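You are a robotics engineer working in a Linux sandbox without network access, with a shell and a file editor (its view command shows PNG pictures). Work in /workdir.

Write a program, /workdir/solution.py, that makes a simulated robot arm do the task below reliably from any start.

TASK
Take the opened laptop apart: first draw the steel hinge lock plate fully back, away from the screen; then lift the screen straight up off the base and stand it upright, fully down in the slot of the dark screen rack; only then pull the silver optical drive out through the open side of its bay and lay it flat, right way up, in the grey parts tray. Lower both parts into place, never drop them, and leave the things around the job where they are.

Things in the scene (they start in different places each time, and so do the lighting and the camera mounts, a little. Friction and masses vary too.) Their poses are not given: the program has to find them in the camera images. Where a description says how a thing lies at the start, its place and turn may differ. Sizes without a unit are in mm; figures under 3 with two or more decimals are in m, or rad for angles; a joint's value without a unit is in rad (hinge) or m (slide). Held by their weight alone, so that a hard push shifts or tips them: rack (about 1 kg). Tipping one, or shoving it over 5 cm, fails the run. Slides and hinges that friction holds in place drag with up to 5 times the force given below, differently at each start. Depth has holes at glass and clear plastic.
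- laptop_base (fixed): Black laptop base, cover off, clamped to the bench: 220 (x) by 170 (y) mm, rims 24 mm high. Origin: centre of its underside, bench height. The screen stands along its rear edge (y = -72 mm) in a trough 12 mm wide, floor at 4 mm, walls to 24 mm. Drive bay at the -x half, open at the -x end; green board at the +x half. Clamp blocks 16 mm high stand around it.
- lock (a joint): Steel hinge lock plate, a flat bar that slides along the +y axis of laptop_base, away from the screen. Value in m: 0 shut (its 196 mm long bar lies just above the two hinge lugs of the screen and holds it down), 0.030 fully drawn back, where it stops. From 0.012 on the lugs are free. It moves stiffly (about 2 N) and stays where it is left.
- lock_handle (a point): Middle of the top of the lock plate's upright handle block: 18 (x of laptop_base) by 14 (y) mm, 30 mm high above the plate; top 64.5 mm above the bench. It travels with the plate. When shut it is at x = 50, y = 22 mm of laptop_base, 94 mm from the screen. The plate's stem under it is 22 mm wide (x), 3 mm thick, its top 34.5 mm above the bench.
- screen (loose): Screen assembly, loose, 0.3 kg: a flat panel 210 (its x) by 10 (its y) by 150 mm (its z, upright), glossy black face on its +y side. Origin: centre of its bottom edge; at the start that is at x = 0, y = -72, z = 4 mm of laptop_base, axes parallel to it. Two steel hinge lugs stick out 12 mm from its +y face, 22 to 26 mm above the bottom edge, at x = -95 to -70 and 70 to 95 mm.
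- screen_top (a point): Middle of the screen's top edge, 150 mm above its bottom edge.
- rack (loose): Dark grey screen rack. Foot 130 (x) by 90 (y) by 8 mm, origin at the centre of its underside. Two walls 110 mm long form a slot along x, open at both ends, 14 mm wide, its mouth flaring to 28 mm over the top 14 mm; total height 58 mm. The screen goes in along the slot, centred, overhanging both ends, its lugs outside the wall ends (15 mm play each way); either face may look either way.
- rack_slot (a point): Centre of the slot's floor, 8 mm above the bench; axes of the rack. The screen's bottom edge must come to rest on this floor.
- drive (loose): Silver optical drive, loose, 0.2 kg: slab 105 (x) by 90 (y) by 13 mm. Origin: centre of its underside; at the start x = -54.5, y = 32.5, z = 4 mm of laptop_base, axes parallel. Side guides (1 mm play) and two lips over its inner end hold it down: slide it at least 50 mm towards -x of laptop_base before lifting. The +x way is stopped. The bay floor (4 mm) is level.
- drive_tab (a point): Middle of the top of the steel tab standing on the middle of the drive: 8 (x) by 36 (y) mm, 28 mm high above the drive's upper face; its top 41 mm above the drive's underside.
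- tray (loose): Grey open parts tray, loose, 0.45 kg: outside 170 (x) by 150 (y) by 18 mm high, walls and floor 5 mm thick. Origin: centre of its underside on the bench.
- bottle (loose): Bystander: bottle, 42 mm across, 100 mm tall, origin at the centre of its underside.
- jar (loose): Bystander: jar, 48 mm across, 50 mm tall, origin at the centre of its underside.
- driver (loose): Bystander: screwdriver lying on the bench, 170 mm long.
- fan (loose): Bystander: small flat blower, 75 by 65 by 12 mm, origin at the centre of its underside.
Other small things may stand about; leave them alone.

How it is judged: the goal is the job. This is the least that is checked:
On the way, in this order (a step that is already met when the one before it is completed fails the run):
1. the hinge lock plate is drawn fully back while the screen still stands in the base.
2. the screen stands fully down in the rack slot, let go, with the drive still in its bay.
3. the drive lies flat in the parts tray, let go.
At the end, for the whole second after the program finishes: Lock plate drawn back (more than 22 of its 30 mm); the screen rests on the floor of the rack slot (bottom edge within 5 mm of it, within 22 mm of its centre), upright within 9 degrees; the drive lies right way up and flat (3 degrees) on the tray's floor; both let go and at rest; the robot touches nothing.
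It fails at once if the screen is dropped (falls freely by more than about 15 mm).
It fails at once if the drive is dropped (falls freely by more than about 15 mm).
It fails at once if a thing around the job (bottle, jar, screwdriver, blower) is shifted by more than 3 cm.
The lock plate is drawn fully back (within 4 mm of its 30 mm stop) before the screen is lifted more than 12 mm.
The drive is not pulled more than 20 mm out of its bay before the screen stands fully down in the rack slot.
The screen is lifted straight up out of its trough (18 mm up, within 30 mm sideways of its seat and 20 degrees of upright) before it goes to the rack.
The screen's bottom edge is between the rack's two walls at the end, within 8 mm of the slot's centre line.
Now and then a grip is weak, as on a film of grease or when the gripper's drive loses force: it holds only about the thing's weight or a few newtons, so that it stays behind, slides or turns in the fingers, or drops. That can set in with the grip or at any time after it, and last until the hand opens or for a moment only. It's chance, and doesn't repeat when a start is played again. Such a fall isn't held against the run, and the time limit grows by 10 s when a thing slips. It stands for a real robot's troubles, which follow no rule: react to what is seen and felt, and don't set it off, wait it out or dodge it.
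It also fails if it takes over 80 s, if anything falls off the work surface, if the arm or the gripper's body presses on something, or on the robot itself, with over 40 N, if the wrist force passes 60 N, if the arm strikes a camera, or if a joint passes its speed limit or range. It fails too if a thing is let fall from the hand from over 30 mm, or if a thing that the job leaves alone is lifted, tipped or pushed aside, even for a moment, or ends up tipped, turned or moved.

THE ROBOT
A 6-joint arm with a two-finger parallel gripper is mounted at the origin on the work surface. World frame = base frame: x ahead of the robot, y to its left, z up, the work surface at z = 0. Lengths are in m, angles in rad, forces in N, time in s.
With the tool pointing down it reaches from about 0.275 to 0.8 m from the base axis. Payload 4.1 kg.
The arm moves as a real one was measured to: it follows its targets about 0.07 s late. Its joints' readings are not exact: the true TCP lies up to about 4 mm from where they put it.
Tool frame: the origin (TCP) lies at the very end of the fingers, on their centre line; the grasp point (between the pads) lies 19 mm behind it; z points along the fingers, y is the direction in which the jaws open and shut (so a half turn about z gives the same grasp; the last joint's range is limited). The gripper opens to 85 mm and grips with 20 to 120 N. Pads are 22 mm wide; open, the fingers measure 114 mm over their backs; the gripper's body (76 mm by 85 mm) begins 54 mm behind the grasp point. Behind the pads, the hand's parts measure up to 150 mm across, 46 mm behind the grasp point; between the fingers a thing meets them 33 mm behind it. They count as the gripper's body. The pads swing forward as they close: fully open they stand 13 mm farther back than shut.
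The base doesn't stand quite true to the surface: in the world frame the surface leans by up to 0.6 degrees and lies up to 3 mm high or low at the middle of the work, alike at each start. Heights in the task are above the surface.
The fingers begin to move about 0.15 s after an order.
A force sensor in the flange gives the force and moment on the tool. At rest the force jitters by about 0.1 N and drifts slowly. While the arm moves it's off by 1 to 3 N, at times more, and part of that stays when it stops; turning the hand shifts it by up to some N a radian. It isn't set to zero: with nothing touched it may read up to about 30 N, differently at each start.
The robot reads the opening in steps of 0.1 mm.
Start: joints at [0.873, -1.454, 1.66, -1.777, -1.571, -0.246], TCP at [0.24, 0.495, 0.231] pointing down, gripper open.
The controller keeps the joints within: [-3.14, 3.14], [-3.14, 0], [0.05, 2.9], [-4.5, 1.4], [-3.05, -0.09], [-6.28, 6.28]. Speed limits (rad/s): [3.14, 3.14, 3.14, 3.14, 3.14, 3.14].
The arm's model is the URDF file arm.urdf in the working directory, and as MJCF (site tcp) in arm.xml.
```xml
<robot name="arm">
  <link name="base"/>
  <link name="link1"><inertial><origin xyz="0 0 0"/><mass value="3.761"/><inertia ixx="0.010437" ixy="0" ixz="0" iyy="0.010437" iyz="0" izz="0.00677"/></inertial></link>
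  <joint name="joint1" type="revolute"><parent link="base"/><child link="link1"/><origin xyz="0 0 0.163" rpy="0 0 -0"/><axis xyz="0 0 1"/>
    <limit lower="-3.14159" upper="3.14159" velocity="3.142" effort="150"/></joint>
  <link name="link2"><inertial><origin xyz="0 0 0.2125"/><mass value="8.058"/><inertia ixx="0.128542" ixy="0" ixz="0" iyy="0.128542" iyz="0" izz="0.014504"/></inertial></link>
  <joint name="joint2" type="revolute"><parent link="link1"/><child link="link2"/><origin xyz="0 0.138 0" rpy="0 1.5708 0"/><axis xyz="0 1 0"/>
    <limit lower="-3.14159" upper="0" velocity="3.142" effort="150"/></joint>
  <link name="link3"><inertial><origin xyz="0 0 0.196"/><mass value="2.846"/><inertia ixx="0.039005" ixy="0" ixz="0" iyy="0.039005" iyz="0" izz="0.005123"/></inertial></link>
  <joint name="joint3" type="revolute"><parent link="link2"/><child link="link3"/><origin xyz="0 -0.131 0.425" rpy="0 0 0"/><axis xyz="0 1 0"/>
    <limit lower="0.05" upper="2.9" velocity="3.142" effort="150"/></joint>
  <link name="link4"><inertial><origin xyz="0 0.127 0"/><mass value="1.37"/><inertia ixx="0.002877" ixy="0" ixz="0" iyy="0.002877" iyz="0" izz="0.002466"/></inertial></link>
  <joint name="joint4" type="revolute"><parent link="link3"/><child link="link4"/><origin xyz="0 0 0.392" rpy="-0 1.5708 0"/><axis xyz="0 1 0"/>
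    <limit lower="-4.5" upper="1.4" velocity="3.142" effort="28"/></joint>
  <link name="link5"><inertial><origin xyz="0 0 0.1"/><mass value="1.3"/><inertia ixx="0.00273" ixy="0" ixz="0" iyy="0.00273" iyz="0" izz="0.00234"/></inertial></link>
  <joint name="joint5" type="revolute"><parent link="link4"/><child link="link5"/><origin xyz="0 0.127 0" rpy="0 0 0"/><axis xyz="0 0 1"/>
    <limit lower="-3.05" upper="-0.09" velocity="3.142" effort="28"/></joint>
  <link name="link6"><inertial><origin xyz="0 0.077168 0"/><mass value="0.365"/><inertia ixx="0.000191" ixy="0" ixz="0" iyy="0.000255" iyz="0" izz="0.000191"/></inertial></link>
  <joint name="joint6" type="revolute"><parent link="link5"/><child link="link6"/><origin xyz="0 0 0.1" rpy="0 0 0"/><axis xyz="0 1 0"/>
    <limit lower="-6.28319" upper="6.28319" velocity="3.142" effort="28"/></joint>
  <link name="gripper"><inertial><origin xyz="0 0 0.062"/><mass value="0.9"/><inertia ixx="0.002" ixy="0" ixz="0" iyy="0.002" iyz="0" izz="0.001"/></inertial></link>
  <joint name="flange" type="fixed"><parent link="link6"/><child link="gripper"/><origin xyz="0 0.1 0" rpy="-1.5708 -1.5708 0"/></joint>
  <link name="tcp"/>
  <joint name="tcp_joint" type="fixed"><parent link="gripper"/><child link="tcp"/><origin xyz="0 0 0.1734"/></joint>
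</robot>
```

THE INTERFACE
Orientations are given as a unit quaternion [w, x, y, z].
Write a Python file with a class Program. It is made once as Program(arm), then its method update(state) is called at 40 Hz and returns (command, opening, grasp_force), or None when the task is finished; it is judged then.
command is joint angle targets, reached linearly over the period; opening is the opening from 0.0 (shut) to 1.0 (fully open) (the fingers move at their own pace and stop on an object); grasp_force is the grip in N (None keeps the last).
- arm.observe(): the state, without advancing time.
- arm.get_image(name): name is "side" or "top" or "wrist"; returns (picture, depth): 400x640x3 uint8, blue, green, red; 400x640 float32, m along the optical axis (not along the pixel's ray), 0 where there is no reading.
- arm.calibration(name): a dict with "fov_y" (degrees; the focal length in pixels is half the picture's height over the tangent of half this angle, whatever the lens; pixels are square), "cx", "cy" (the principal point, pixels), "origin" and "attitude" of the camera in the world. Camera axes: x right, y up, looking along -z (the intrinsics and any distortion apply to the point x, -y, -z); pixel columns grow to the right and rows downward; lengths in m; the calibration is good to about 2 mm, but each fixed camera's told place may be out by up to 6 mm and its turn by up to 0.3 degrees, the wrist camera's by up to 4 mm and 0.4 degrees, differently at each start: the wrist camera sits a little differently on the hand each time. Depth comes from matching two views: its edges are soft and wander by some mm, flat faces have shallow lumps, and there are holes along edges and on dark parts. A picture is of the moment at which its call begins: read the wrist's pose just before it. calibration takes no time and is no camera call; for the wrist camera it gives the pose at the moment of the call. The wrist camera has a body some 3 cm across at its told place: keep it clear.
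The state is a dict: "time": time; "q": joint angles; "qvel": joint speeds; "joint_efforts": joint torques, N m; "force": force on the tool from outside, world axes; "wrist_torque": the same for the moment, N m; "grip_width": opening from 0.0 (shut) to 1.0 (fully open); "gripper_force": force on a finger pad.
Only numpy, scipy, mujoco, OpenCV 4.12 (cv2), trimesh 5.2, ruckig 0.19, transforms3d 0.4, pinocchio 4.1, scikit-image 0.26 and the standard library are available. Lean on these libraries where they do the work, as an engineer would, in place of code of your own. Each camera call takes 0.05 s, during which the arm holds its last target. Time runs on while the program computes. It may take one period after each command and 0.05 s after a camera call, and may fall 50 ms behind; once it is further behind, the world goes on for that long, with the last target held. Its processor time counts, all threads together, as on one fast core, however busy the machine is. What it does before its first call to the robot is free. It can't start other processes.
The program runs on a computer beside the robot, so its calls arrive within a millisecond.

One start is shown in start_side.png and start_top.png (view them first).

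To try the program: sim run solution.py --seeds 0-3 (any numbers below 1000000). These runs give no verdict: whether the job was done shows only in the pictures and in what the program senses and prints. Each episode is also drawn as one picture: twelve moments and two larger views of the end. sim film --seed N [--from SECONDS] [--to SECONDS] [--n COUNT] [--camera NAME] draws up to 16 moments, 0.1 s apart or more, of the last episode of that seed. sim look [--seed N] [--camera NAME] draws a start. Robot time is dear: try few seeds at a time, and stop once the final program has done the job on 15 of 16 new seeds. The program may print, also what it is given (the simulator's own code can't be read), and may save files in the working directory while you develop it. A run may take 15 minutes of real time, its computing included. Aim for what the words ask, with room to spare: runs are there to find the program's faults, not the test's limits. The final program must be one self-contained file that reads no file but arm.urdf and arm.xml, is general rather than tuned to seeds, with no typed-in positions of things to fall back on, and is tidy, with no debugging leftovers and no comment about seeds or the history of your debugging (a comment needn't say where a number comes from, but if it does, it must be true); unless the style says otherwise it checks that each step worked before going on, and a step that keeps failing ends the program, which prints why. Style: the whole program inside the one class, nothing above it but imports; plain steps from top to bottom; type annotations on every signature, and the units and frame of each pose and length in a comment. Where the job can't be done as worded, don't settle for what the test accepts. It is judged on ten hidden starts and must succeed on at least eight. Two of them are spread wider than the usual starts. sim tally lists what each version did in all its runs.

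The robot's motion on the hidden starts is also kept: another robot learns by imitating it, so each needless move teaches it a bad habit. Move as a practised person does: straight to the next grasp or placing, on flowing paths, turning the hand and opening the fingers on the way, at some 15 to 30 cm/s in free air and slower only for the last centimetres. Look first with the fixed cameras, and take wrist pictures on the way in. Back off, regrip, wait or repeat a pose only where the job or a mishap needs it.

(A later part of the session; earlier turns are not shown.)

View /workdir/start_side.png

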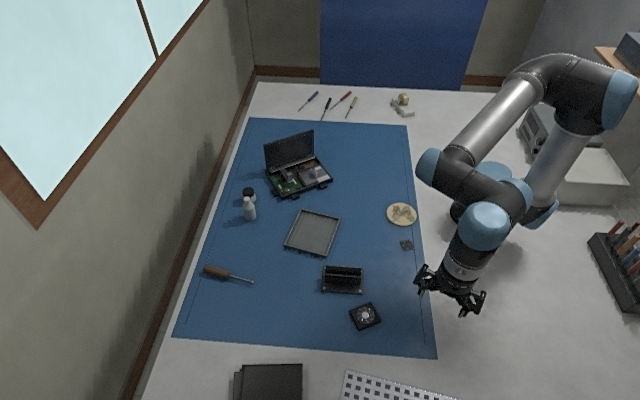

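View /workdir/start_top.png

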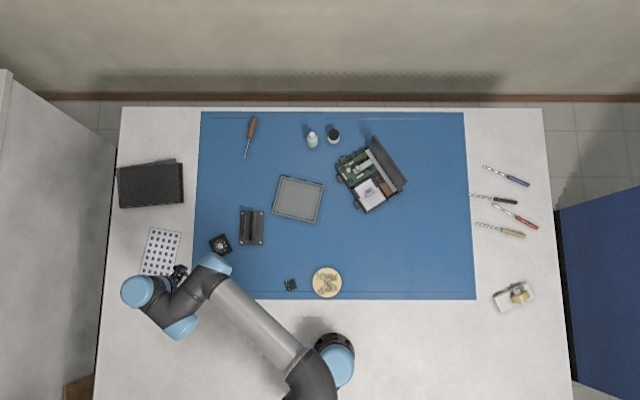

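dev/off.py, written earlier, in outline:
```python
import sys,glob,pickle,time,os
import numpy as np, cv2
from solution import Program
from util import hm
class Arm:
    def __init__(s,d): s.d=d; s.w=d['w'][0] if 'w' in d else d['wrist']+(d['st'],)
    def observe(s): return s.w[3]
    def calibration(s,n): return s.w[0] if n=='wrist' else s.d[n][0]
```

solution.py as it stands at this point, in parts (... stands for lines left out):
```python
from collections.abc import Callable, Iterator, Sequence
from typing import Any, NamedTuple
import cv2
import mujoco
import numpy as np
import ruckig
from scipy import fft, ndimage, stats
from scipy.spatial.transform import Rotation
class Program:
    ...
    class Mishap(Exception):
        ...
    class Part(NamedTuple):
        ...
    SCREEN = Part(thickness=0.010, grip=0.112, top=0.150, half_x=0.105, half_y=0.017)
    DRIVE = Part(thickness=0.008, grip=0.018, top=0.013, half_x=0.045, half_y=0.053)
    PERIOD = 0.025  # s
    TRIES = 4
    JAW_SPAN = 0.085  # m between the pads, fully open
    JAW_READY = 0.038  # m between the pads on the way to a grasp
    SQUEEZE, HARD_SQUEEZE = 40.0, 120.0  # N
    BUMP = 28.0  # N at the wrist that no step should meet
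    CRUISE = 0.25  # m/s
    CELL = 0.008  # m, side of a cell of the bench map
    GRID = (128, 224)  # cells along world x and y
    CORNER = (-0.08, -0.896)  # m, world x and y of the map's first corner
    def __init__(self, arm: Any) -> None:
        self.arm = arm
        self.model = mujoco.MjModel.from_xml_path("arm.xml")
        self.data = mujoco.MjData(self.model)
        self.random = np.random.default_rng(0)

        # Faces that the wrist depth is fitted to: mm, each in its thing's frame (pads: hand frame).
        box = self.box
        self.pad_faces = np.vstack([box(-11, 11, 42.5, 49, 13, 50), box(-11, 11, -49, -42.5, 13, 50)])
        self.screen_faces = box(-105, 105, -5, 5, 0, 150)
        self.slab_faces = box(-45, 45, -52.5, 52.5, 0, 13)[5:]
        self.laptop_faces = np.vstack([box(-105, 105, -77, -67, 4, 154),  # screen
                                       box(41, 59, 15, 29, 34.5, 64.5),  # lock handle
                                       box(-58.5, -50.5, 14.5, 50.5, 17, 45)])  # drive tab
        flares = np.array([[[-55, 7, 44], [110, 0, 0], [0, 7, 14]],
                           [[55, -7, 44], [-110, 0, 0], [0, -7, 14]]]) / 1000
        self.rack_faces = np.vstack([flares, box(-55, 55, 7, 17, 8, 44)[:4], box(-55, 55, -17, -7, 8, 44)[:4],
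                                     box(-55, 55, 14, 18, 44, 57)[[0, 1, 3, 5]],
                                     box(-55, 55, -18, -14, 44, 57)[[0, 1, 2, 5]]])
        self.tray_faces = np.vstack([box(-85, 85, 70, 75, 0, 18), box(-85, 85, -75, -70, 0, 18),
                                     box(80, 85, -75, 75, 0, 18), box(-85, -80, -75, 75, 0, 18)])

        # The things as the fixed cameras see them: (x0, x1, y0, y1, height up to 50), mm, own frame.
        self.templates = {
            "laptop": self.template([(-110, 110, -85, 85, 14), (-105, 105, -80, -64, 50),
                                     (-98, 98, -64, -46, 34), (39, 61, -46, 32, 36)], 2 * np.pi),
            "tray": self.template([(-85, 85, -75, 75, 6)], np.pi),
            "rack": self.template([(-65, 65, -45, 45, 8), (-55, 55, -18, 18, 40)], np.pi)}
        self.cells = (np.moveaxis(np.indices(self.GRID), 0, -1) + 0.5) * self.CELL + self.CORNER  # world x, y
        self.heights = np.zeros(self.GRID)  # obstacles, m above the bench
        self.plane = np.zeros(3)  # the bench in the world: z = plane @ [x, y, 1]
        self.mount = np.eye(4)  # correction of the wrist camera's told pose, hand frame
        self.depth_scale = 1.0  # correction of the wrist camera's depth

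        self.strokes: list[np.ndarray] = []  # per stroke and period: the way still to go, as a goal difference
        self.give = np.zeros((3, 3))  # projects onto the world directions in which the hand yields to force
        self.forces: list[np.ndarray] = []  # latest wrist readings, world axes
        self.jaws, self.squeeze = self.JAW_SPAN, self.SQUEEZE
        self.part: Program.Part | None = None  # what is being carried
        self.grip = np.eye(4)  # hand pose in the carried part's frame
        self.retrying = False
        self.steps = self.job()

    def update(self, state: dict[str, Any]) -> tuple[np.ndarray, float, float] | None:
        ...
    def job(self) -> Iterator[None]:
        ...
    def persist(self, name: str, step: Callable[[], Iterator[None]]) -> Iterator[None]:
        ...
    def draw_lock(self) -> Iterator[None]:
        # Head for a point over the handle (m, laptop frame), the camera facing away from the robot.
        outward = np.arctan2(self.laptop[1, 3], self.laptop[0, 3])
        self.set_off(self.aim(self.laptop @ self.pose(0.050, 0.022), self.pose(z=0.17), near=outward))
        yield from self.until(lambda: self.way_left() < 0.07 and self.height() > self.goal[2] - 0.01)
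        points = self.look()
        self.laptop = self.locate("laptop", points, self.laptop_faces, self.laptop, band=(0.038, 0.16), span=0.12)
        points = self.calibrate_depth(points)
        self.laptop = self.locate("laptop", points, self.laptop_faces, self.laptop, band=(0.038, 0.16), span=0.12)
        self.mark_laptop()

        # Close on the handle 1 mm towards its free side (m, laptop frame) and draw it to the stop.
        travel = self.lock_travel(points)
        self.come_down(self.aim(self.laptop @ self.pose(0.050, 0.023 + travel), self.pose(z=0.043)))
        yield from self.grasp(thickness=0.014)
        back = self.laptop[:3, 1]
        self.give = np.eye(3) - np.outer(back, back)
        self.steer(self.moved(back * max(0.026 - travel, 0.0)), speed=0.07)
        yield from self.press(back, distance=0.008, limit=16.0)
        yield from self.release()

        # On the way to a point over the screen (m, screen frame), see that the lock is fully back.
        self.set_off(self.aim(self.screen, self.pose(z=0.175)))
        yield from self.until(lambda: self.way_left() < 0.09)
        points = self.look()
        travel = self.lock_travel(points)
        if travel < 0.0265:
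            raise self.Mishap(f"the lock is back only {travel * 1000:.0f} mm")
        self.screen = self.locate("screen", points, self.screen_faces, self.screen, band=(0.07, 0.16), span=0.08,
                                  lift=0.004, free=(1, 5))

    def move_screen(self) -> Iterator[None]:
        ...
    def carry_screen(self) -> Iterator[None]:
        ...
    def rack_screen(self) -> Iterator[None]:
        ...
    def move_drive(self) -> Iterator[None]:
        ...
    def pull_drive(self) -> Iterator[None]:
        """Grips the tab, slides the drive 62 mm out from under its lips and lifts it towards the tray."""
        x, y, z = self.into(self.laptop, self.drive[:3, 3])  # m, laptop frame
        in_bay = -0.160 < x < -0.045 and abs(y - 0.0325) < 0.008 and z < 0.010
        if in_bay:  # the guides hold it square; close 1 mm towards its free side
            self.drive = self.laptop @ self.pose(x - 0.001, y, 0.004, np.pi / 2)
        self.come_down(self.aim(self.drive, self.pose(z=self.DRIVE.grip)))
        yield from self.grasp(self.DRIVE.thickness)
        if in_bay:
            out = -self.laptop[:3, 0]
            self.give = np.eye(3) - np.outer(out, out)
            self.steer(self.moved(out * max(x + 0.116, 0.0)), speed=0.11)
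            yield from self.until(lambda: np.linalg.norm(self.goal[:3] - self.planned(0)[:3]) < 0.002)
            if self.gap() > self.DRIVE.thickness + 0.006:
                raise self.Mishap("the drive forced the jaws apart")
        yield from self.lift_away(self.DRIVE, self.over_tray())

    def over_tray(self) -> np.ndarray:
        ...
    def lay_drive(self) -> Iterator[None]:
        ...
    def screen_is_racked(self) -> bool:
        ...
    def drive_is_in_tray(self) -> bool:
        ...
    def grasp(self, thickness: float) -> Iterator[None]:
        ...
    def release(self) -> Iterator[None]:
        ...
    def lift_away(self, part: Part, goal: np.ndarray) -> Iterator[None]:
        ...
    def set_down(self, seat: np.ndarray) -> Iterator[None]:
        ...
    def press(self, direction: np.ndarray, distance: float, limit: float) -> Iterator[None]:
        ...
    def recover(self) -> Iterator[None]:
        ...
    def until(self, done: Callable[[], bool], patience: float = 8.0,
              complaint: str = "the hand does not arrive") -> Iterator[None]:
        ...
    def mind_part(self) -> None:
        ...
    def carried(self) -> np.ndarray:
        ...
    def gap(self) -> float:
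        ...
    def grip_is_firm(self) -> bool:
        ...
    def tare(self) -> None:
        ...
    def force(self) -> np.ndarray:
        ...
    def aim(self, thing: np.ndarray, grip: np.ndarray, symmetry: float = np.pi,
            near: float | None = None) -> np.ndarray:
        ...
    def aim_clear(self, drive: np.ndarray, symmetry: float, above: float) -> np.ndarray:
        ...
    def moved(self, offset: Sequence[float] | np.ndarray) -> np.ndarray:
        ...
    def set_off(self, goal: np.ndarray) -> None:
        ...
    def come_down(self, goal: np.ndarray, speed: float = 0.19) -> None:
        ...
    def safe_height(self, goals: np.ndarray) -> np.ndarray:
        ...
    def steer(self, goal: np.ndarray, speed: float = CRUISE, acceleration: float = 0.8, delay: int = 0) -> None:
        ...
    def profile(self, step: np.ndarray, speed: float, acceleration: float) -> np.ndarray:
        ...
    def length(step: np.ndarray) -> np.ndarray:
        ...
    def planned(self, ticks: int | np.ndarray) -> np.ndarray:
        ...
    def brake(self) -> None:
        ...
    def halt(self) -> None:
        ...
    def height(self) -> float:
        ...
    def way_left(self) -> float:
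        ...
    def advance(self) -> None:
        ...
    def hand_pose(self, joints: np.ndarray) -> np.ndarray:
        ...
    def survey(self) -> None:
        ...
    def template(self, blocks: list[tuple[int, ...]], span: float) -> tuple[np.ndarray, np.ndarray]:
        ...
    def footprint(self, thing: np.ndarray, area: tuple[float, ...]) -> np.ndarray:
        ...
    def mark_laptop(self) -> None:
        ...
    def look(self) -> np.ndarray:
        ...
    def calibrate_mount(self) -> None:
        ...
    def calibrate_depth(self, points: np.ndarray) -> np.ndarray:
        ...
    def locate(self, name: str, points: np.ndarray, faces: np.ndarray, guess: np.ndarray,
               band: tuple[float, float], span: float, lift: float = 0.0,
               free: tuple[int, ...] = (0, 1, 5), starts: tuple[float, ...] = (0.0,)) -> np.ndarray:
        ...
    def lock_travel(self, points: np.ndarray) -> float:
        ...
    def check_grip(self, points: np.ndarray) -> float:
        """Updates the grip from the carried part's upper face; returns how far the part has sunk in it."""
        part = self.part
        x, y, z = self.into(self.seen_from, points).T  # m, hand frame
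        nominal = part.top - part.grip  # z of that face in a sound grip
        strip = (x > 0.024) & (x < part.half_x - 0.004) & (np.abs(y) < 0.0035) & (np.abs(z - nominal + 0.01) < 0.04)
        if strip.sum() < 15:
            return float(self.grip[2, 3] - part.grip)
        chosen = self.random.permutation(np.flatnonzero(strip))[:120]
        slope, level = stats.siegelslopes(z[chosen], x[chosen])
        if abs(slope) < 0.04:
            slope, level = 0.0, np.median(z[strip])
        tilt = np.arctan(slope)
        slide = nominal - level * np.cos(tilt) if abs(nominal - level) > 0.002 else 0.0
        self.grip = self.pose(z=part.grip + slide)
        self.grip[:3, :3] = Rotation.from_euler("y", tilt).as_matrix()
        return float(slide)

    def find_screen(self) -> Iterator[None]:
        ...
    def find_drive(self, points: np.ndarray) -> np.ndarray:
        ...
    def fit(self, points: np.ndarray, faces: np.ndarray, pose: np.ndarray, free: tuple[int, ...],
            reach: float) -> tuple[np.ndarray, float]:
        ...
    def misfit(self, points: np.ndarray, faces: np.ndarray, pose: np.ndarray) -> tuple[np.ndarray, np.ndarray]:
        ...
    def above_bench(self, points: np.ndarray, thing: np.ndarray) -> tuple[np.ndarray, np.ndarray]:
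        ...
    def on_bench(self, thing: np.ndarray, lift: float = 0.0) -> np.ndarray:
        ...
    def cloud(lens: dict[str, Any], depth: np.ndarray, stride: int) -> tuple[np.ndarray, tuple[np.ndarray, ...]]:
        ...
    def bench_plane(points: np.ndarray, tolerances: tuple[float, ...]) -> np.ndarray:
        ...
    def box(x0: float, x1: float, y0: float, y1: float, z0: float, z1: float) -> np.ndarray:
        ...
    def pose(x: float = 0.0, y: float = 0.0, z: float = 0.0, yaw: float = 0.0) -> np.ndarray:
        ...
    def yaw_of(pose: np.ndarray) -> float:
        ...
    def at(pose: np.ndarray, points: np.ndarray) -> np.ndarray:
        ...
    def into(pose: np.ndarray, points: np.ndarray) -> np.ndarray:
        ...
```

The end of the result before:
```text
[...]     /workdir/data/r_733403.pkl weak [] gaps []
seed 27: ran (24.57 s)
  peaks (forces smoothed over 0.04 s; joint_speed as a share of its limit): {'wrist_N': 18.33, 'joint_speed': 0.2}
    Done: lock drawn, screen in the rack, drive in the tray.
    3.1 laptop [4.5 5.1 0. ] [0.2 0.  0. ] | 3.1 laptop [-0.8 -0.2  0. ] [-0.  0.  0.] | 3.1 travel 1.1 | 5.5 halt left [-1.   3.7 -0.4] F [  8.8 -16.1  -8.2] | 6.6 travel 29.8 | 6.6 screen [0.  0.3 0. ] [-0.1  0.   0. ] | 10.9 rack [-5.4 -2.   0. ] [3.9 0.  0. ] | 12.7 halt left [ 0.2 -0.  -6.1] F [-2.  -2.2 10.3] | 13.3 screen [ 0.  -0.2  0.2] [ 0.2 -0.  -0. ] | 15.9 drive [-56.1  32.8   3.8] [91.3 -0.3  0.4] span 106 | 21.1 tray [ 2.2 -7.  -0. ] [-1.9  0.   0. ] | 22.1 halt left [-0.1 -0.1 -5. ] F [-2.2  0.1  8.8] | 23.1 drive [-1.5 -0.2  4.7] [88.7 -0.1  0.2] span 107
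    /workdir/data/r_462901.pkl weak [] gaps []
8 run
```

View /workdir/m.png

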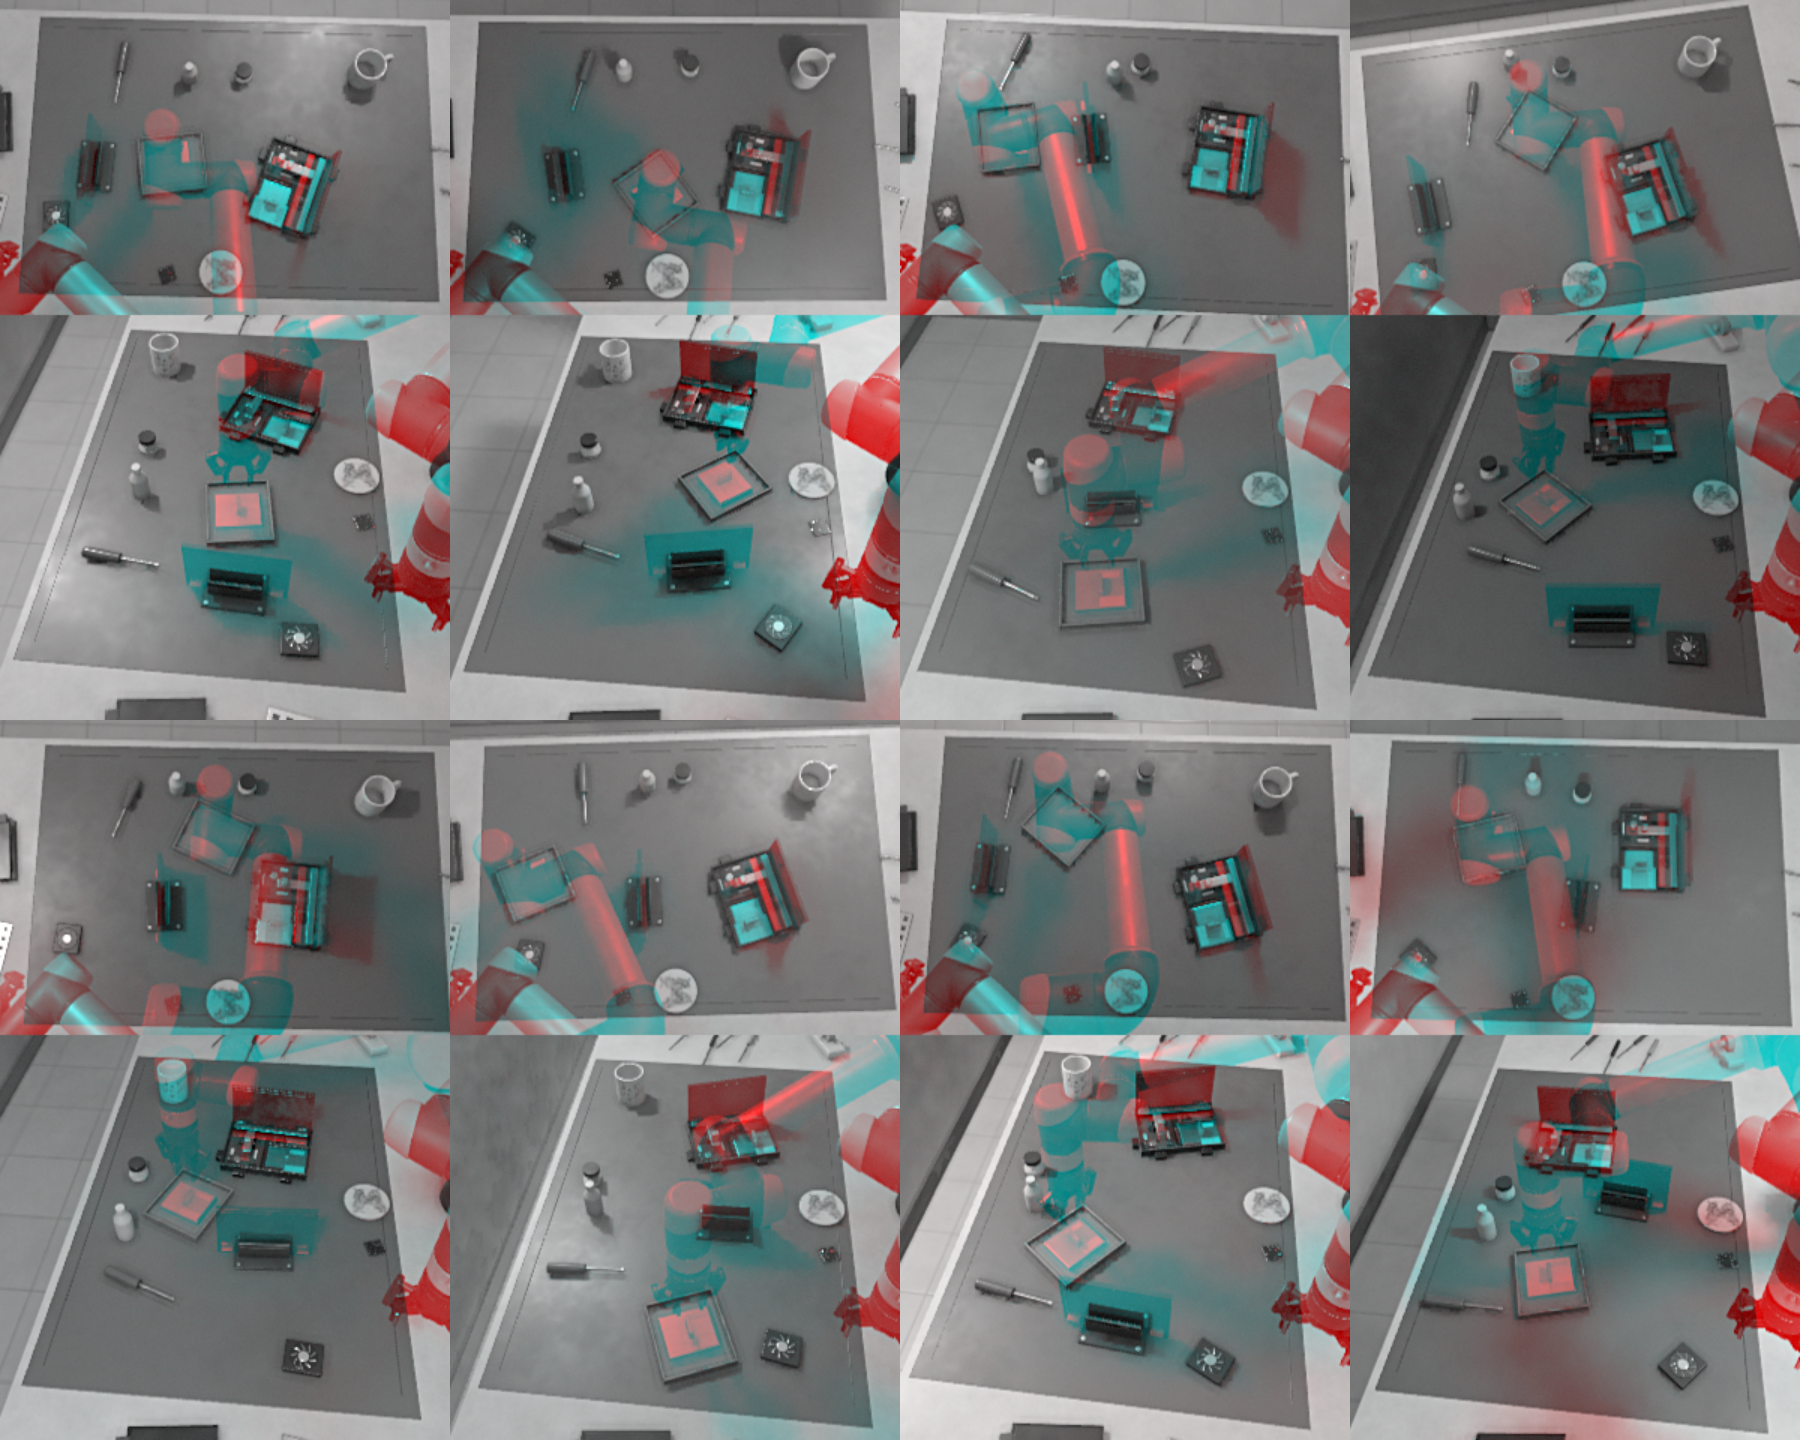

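```bash
cd /workdir; python - <<'E'
s=open('solution.py').read()
def rep(a,b):
    global s
    assert s.count(a)==1,(s.count(a),a); s=s.replace(a,b)
rep("""span=0.12)
        points = self.calibrate_depth""","""span=0.12,
                                  starts=(-0.02, 0.0, 0.02))
        points = self.calibrate_depth""")
rep("(-105, 105, -80, -64, 50)","(-105, 105, -86, -66, 50)")
rep("-0.160 < x < -0.045 and abs(y - 0.0325) < 0.008","-0.160 < x < -0.035 and abs(y - 0.0325) < 0.012")
rep("""        strip = (x > 0.024) & (x < part.half_x - 0.004) & (np.abs(y) < 0.0035) & (np.abs(z - nominal + 0.01) < 0.04)
""","""        strip = ((x > 0.022) & (x < part.half_x - 0.004) & (np.abs(y) < part.half_y - 0.0135)
                 & (z > nominal - 0.05) & (z < nominal + 0.025))
""")
rep("[:120]","[:300]")
open('solution.py','w').write(s)
E
cat > dev/v13.py <<'E'
from off import *
from scipy import stats
E=[];T=[];S=[];B=[]
for f in sorted(glob.glob('data/r_*'),key=os.path.getmtime):
    d=pickle.load(open(f,'rb')); a=Arm(d); p=Program(a); p.calibrate_mount(); p.survey(); a.w=d['w'][1]; t=time.process_time(); P=p.look()
    L=p.locate('l',P,p.laptop_faces,p.laptop,(.038,.16),.12,starts=(-.02,0,.02)); e=np.linalg.inv(p.laptop)@L; E.append([*e[:2,3]*1e3,np.degrees(p.yaw_of(e))])
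    p.laptop=L; P=p.calibrate_depth(P); L=p.laptop=p.locate('l',P,p.laptop_faces,L,(.038,.16),.12); p.mark_laptop(); T.append(time.process_time()-t)
    for dx,dy,da in((.02,.035,.1),(-.02,-.035,-.1),(.02,-.03,.15)):
        q=p.locate('l',P,p.laptop_faces,L@p.pose(dx,dy,0,da),(.038,.16),.12,starts=(-.02,0,.02)); q=p.locate('l',P,p.laptop_faces,q,(.038,.16),.12); e=np.linalg.inv(L)@q
        if np.abs(e[:2,3]).max()>.003: print('basin',f,e[:2,3])
    k=(p.cells[...,0]>.69)&(p.cells[...,0]<.86)&(p.cells[...,1]>-.12)&(p.cells[...,1]<.3); B.append(p.heights[k].max())
    for w in d['w']:
        if w[3]['grip_width']<.1:
            a.w=w; p.part=p.DRIVE; P=p.look(); t=time.process_time(); r=p.check_grip(P); S.append((r,p.grip[2,0],time.process_time()-t))
print('coarse err mean',np.mean(E,0),'max',np.abs(E).max(0),'time',max(T)); print('bottle',np.sort(B)*1e3); print(np.abs(S).max(0),len(S))
E
python dev/v13.py
cat > dev/mock.py <<'E'
from off import *
from scipy.spatial.transform import Rotation
class M(Program):
    def calibrate_mount(s): pass
    def survey(s):
        s.laptop,s.rack,s.tray=[s.T[k]@s.pose(*rng.uniform(-.012,.012,2),0,rng.uniform(-.1,.1)) for k in('laptop','rack','tray')]
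        s.heights[:]=0; s.heights[s.footprint(s.rack,(-.055,.055,-.02,.02))]=.058; s.screen=s.laptop@s.pose(0,-.072,.004); s.nl=0
    def look(s): s.seen_from=s.hand; return None
    def calibrate_depth(s,p): return p
    def locate(s,n,p,f,g,**k): return s.T.get(n,g)
    def lock_travel(s,p): s.nl+=1; return .03*(s.nl>1)
    def check_grip(s,p): return 0.
    def find_drive(s,p): return s.T['tray']@s.pose(z=.005) if s.nd else (setattr(s,'nd',1) or s.drive)
    def grasp(s,thickness): s.th=thickness; return super().grasp(thickness)
rng=np.random.default_rng(1); p=M(None); import io,contextlib; out=[]
for it in range(120):
    while 1:
        L,R,T=[p.pose(rng.uniform(.4,.72),rng.uniform(*y),0,rng.uniform(-a,a)) for y,a in(((-.4,-.08),1.1),((-.08,.47),.8),((-.02,.45),3.1))]
        dd=lambda a,b:np.linalg.norm((a-b)[:2,3])
        if dd(L,R)>.24 and dd(L,T)>.25 and dd(R,T)>.2 and max(np.linalg.norm(x[:2,3]) for x in(R,T,L@p.pose(.05,-.07)))<.79: break
    p.T=dict(laptop=L,rack=R,tray=T); p.nd=0; p.th=0; p.strokes=[]; p.jaws=.085; p.part=None; p.steps=p.job()
    q=np.array([.873,-1.454,1.66,-1.777,-1.571,-.246]); w=1.; t=0; mr=0; cl=9; Q=[q]*3; buf=io.StringIO(); J=0
    with contextlib.redirect_stdout(buf):
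        while 1:
            r=p.update(dict(time=t,q=q,force=np.zeros(3),grip_width=w,gripper_force=42.*(w<=p.th/.085+1e-6)))
            if r is None: break
            Q=Q[1:]+[r[0]]; mr=max(mr,np.abs(Q[0]-q).max()/.025); q=Q[0]; t+=.025; w=max(w+np.clip(r[1]-w,-.043,.043),p.th/.085); J=max(J,abs(q[5]))
            if p.part is p.DRIVE:
                g=np.array([[x,y,0] for x in np.linspace(-.045,.045,7) for y in np.linspace(-.053,.053,7)]); v=p.into(R,p.at(p.carried(),g))
                cl=min(cl,np.linalg.norm(v-np.clip(v,[-.105,-.005,0],[.105,.005,.158]),axis=1).min())
    out.append((t,mr,cl,J))
    if not buf.getvalue().startswith('Done'): print(it,buf.getvalue())
print(np.min(out,0),np.max(out,0))
E
python dev/mock.py
```

```text
coarse err mean [-1.8953  3.0195  0.5223] max [10.6128 11.7841  7.3292] time 0.05360443999999953
bottle [87.4813 87.9859 88.1524 88.6343 88.8346 89.0385 89.1913 89.5961 90.0074 90.1124 90.8237 90.8693 91.024  91.4518 91.7192 91.8329 92.1526 92.3372 92.8898 92.959  93.2726 93.5081 93.6689 94.2468
 95.9389]
[0.018  0.     0.0034] 45
[19.35    0.6082  0.0157  0.7596] [25.95    1.8149  0.3541  4.5032]
```

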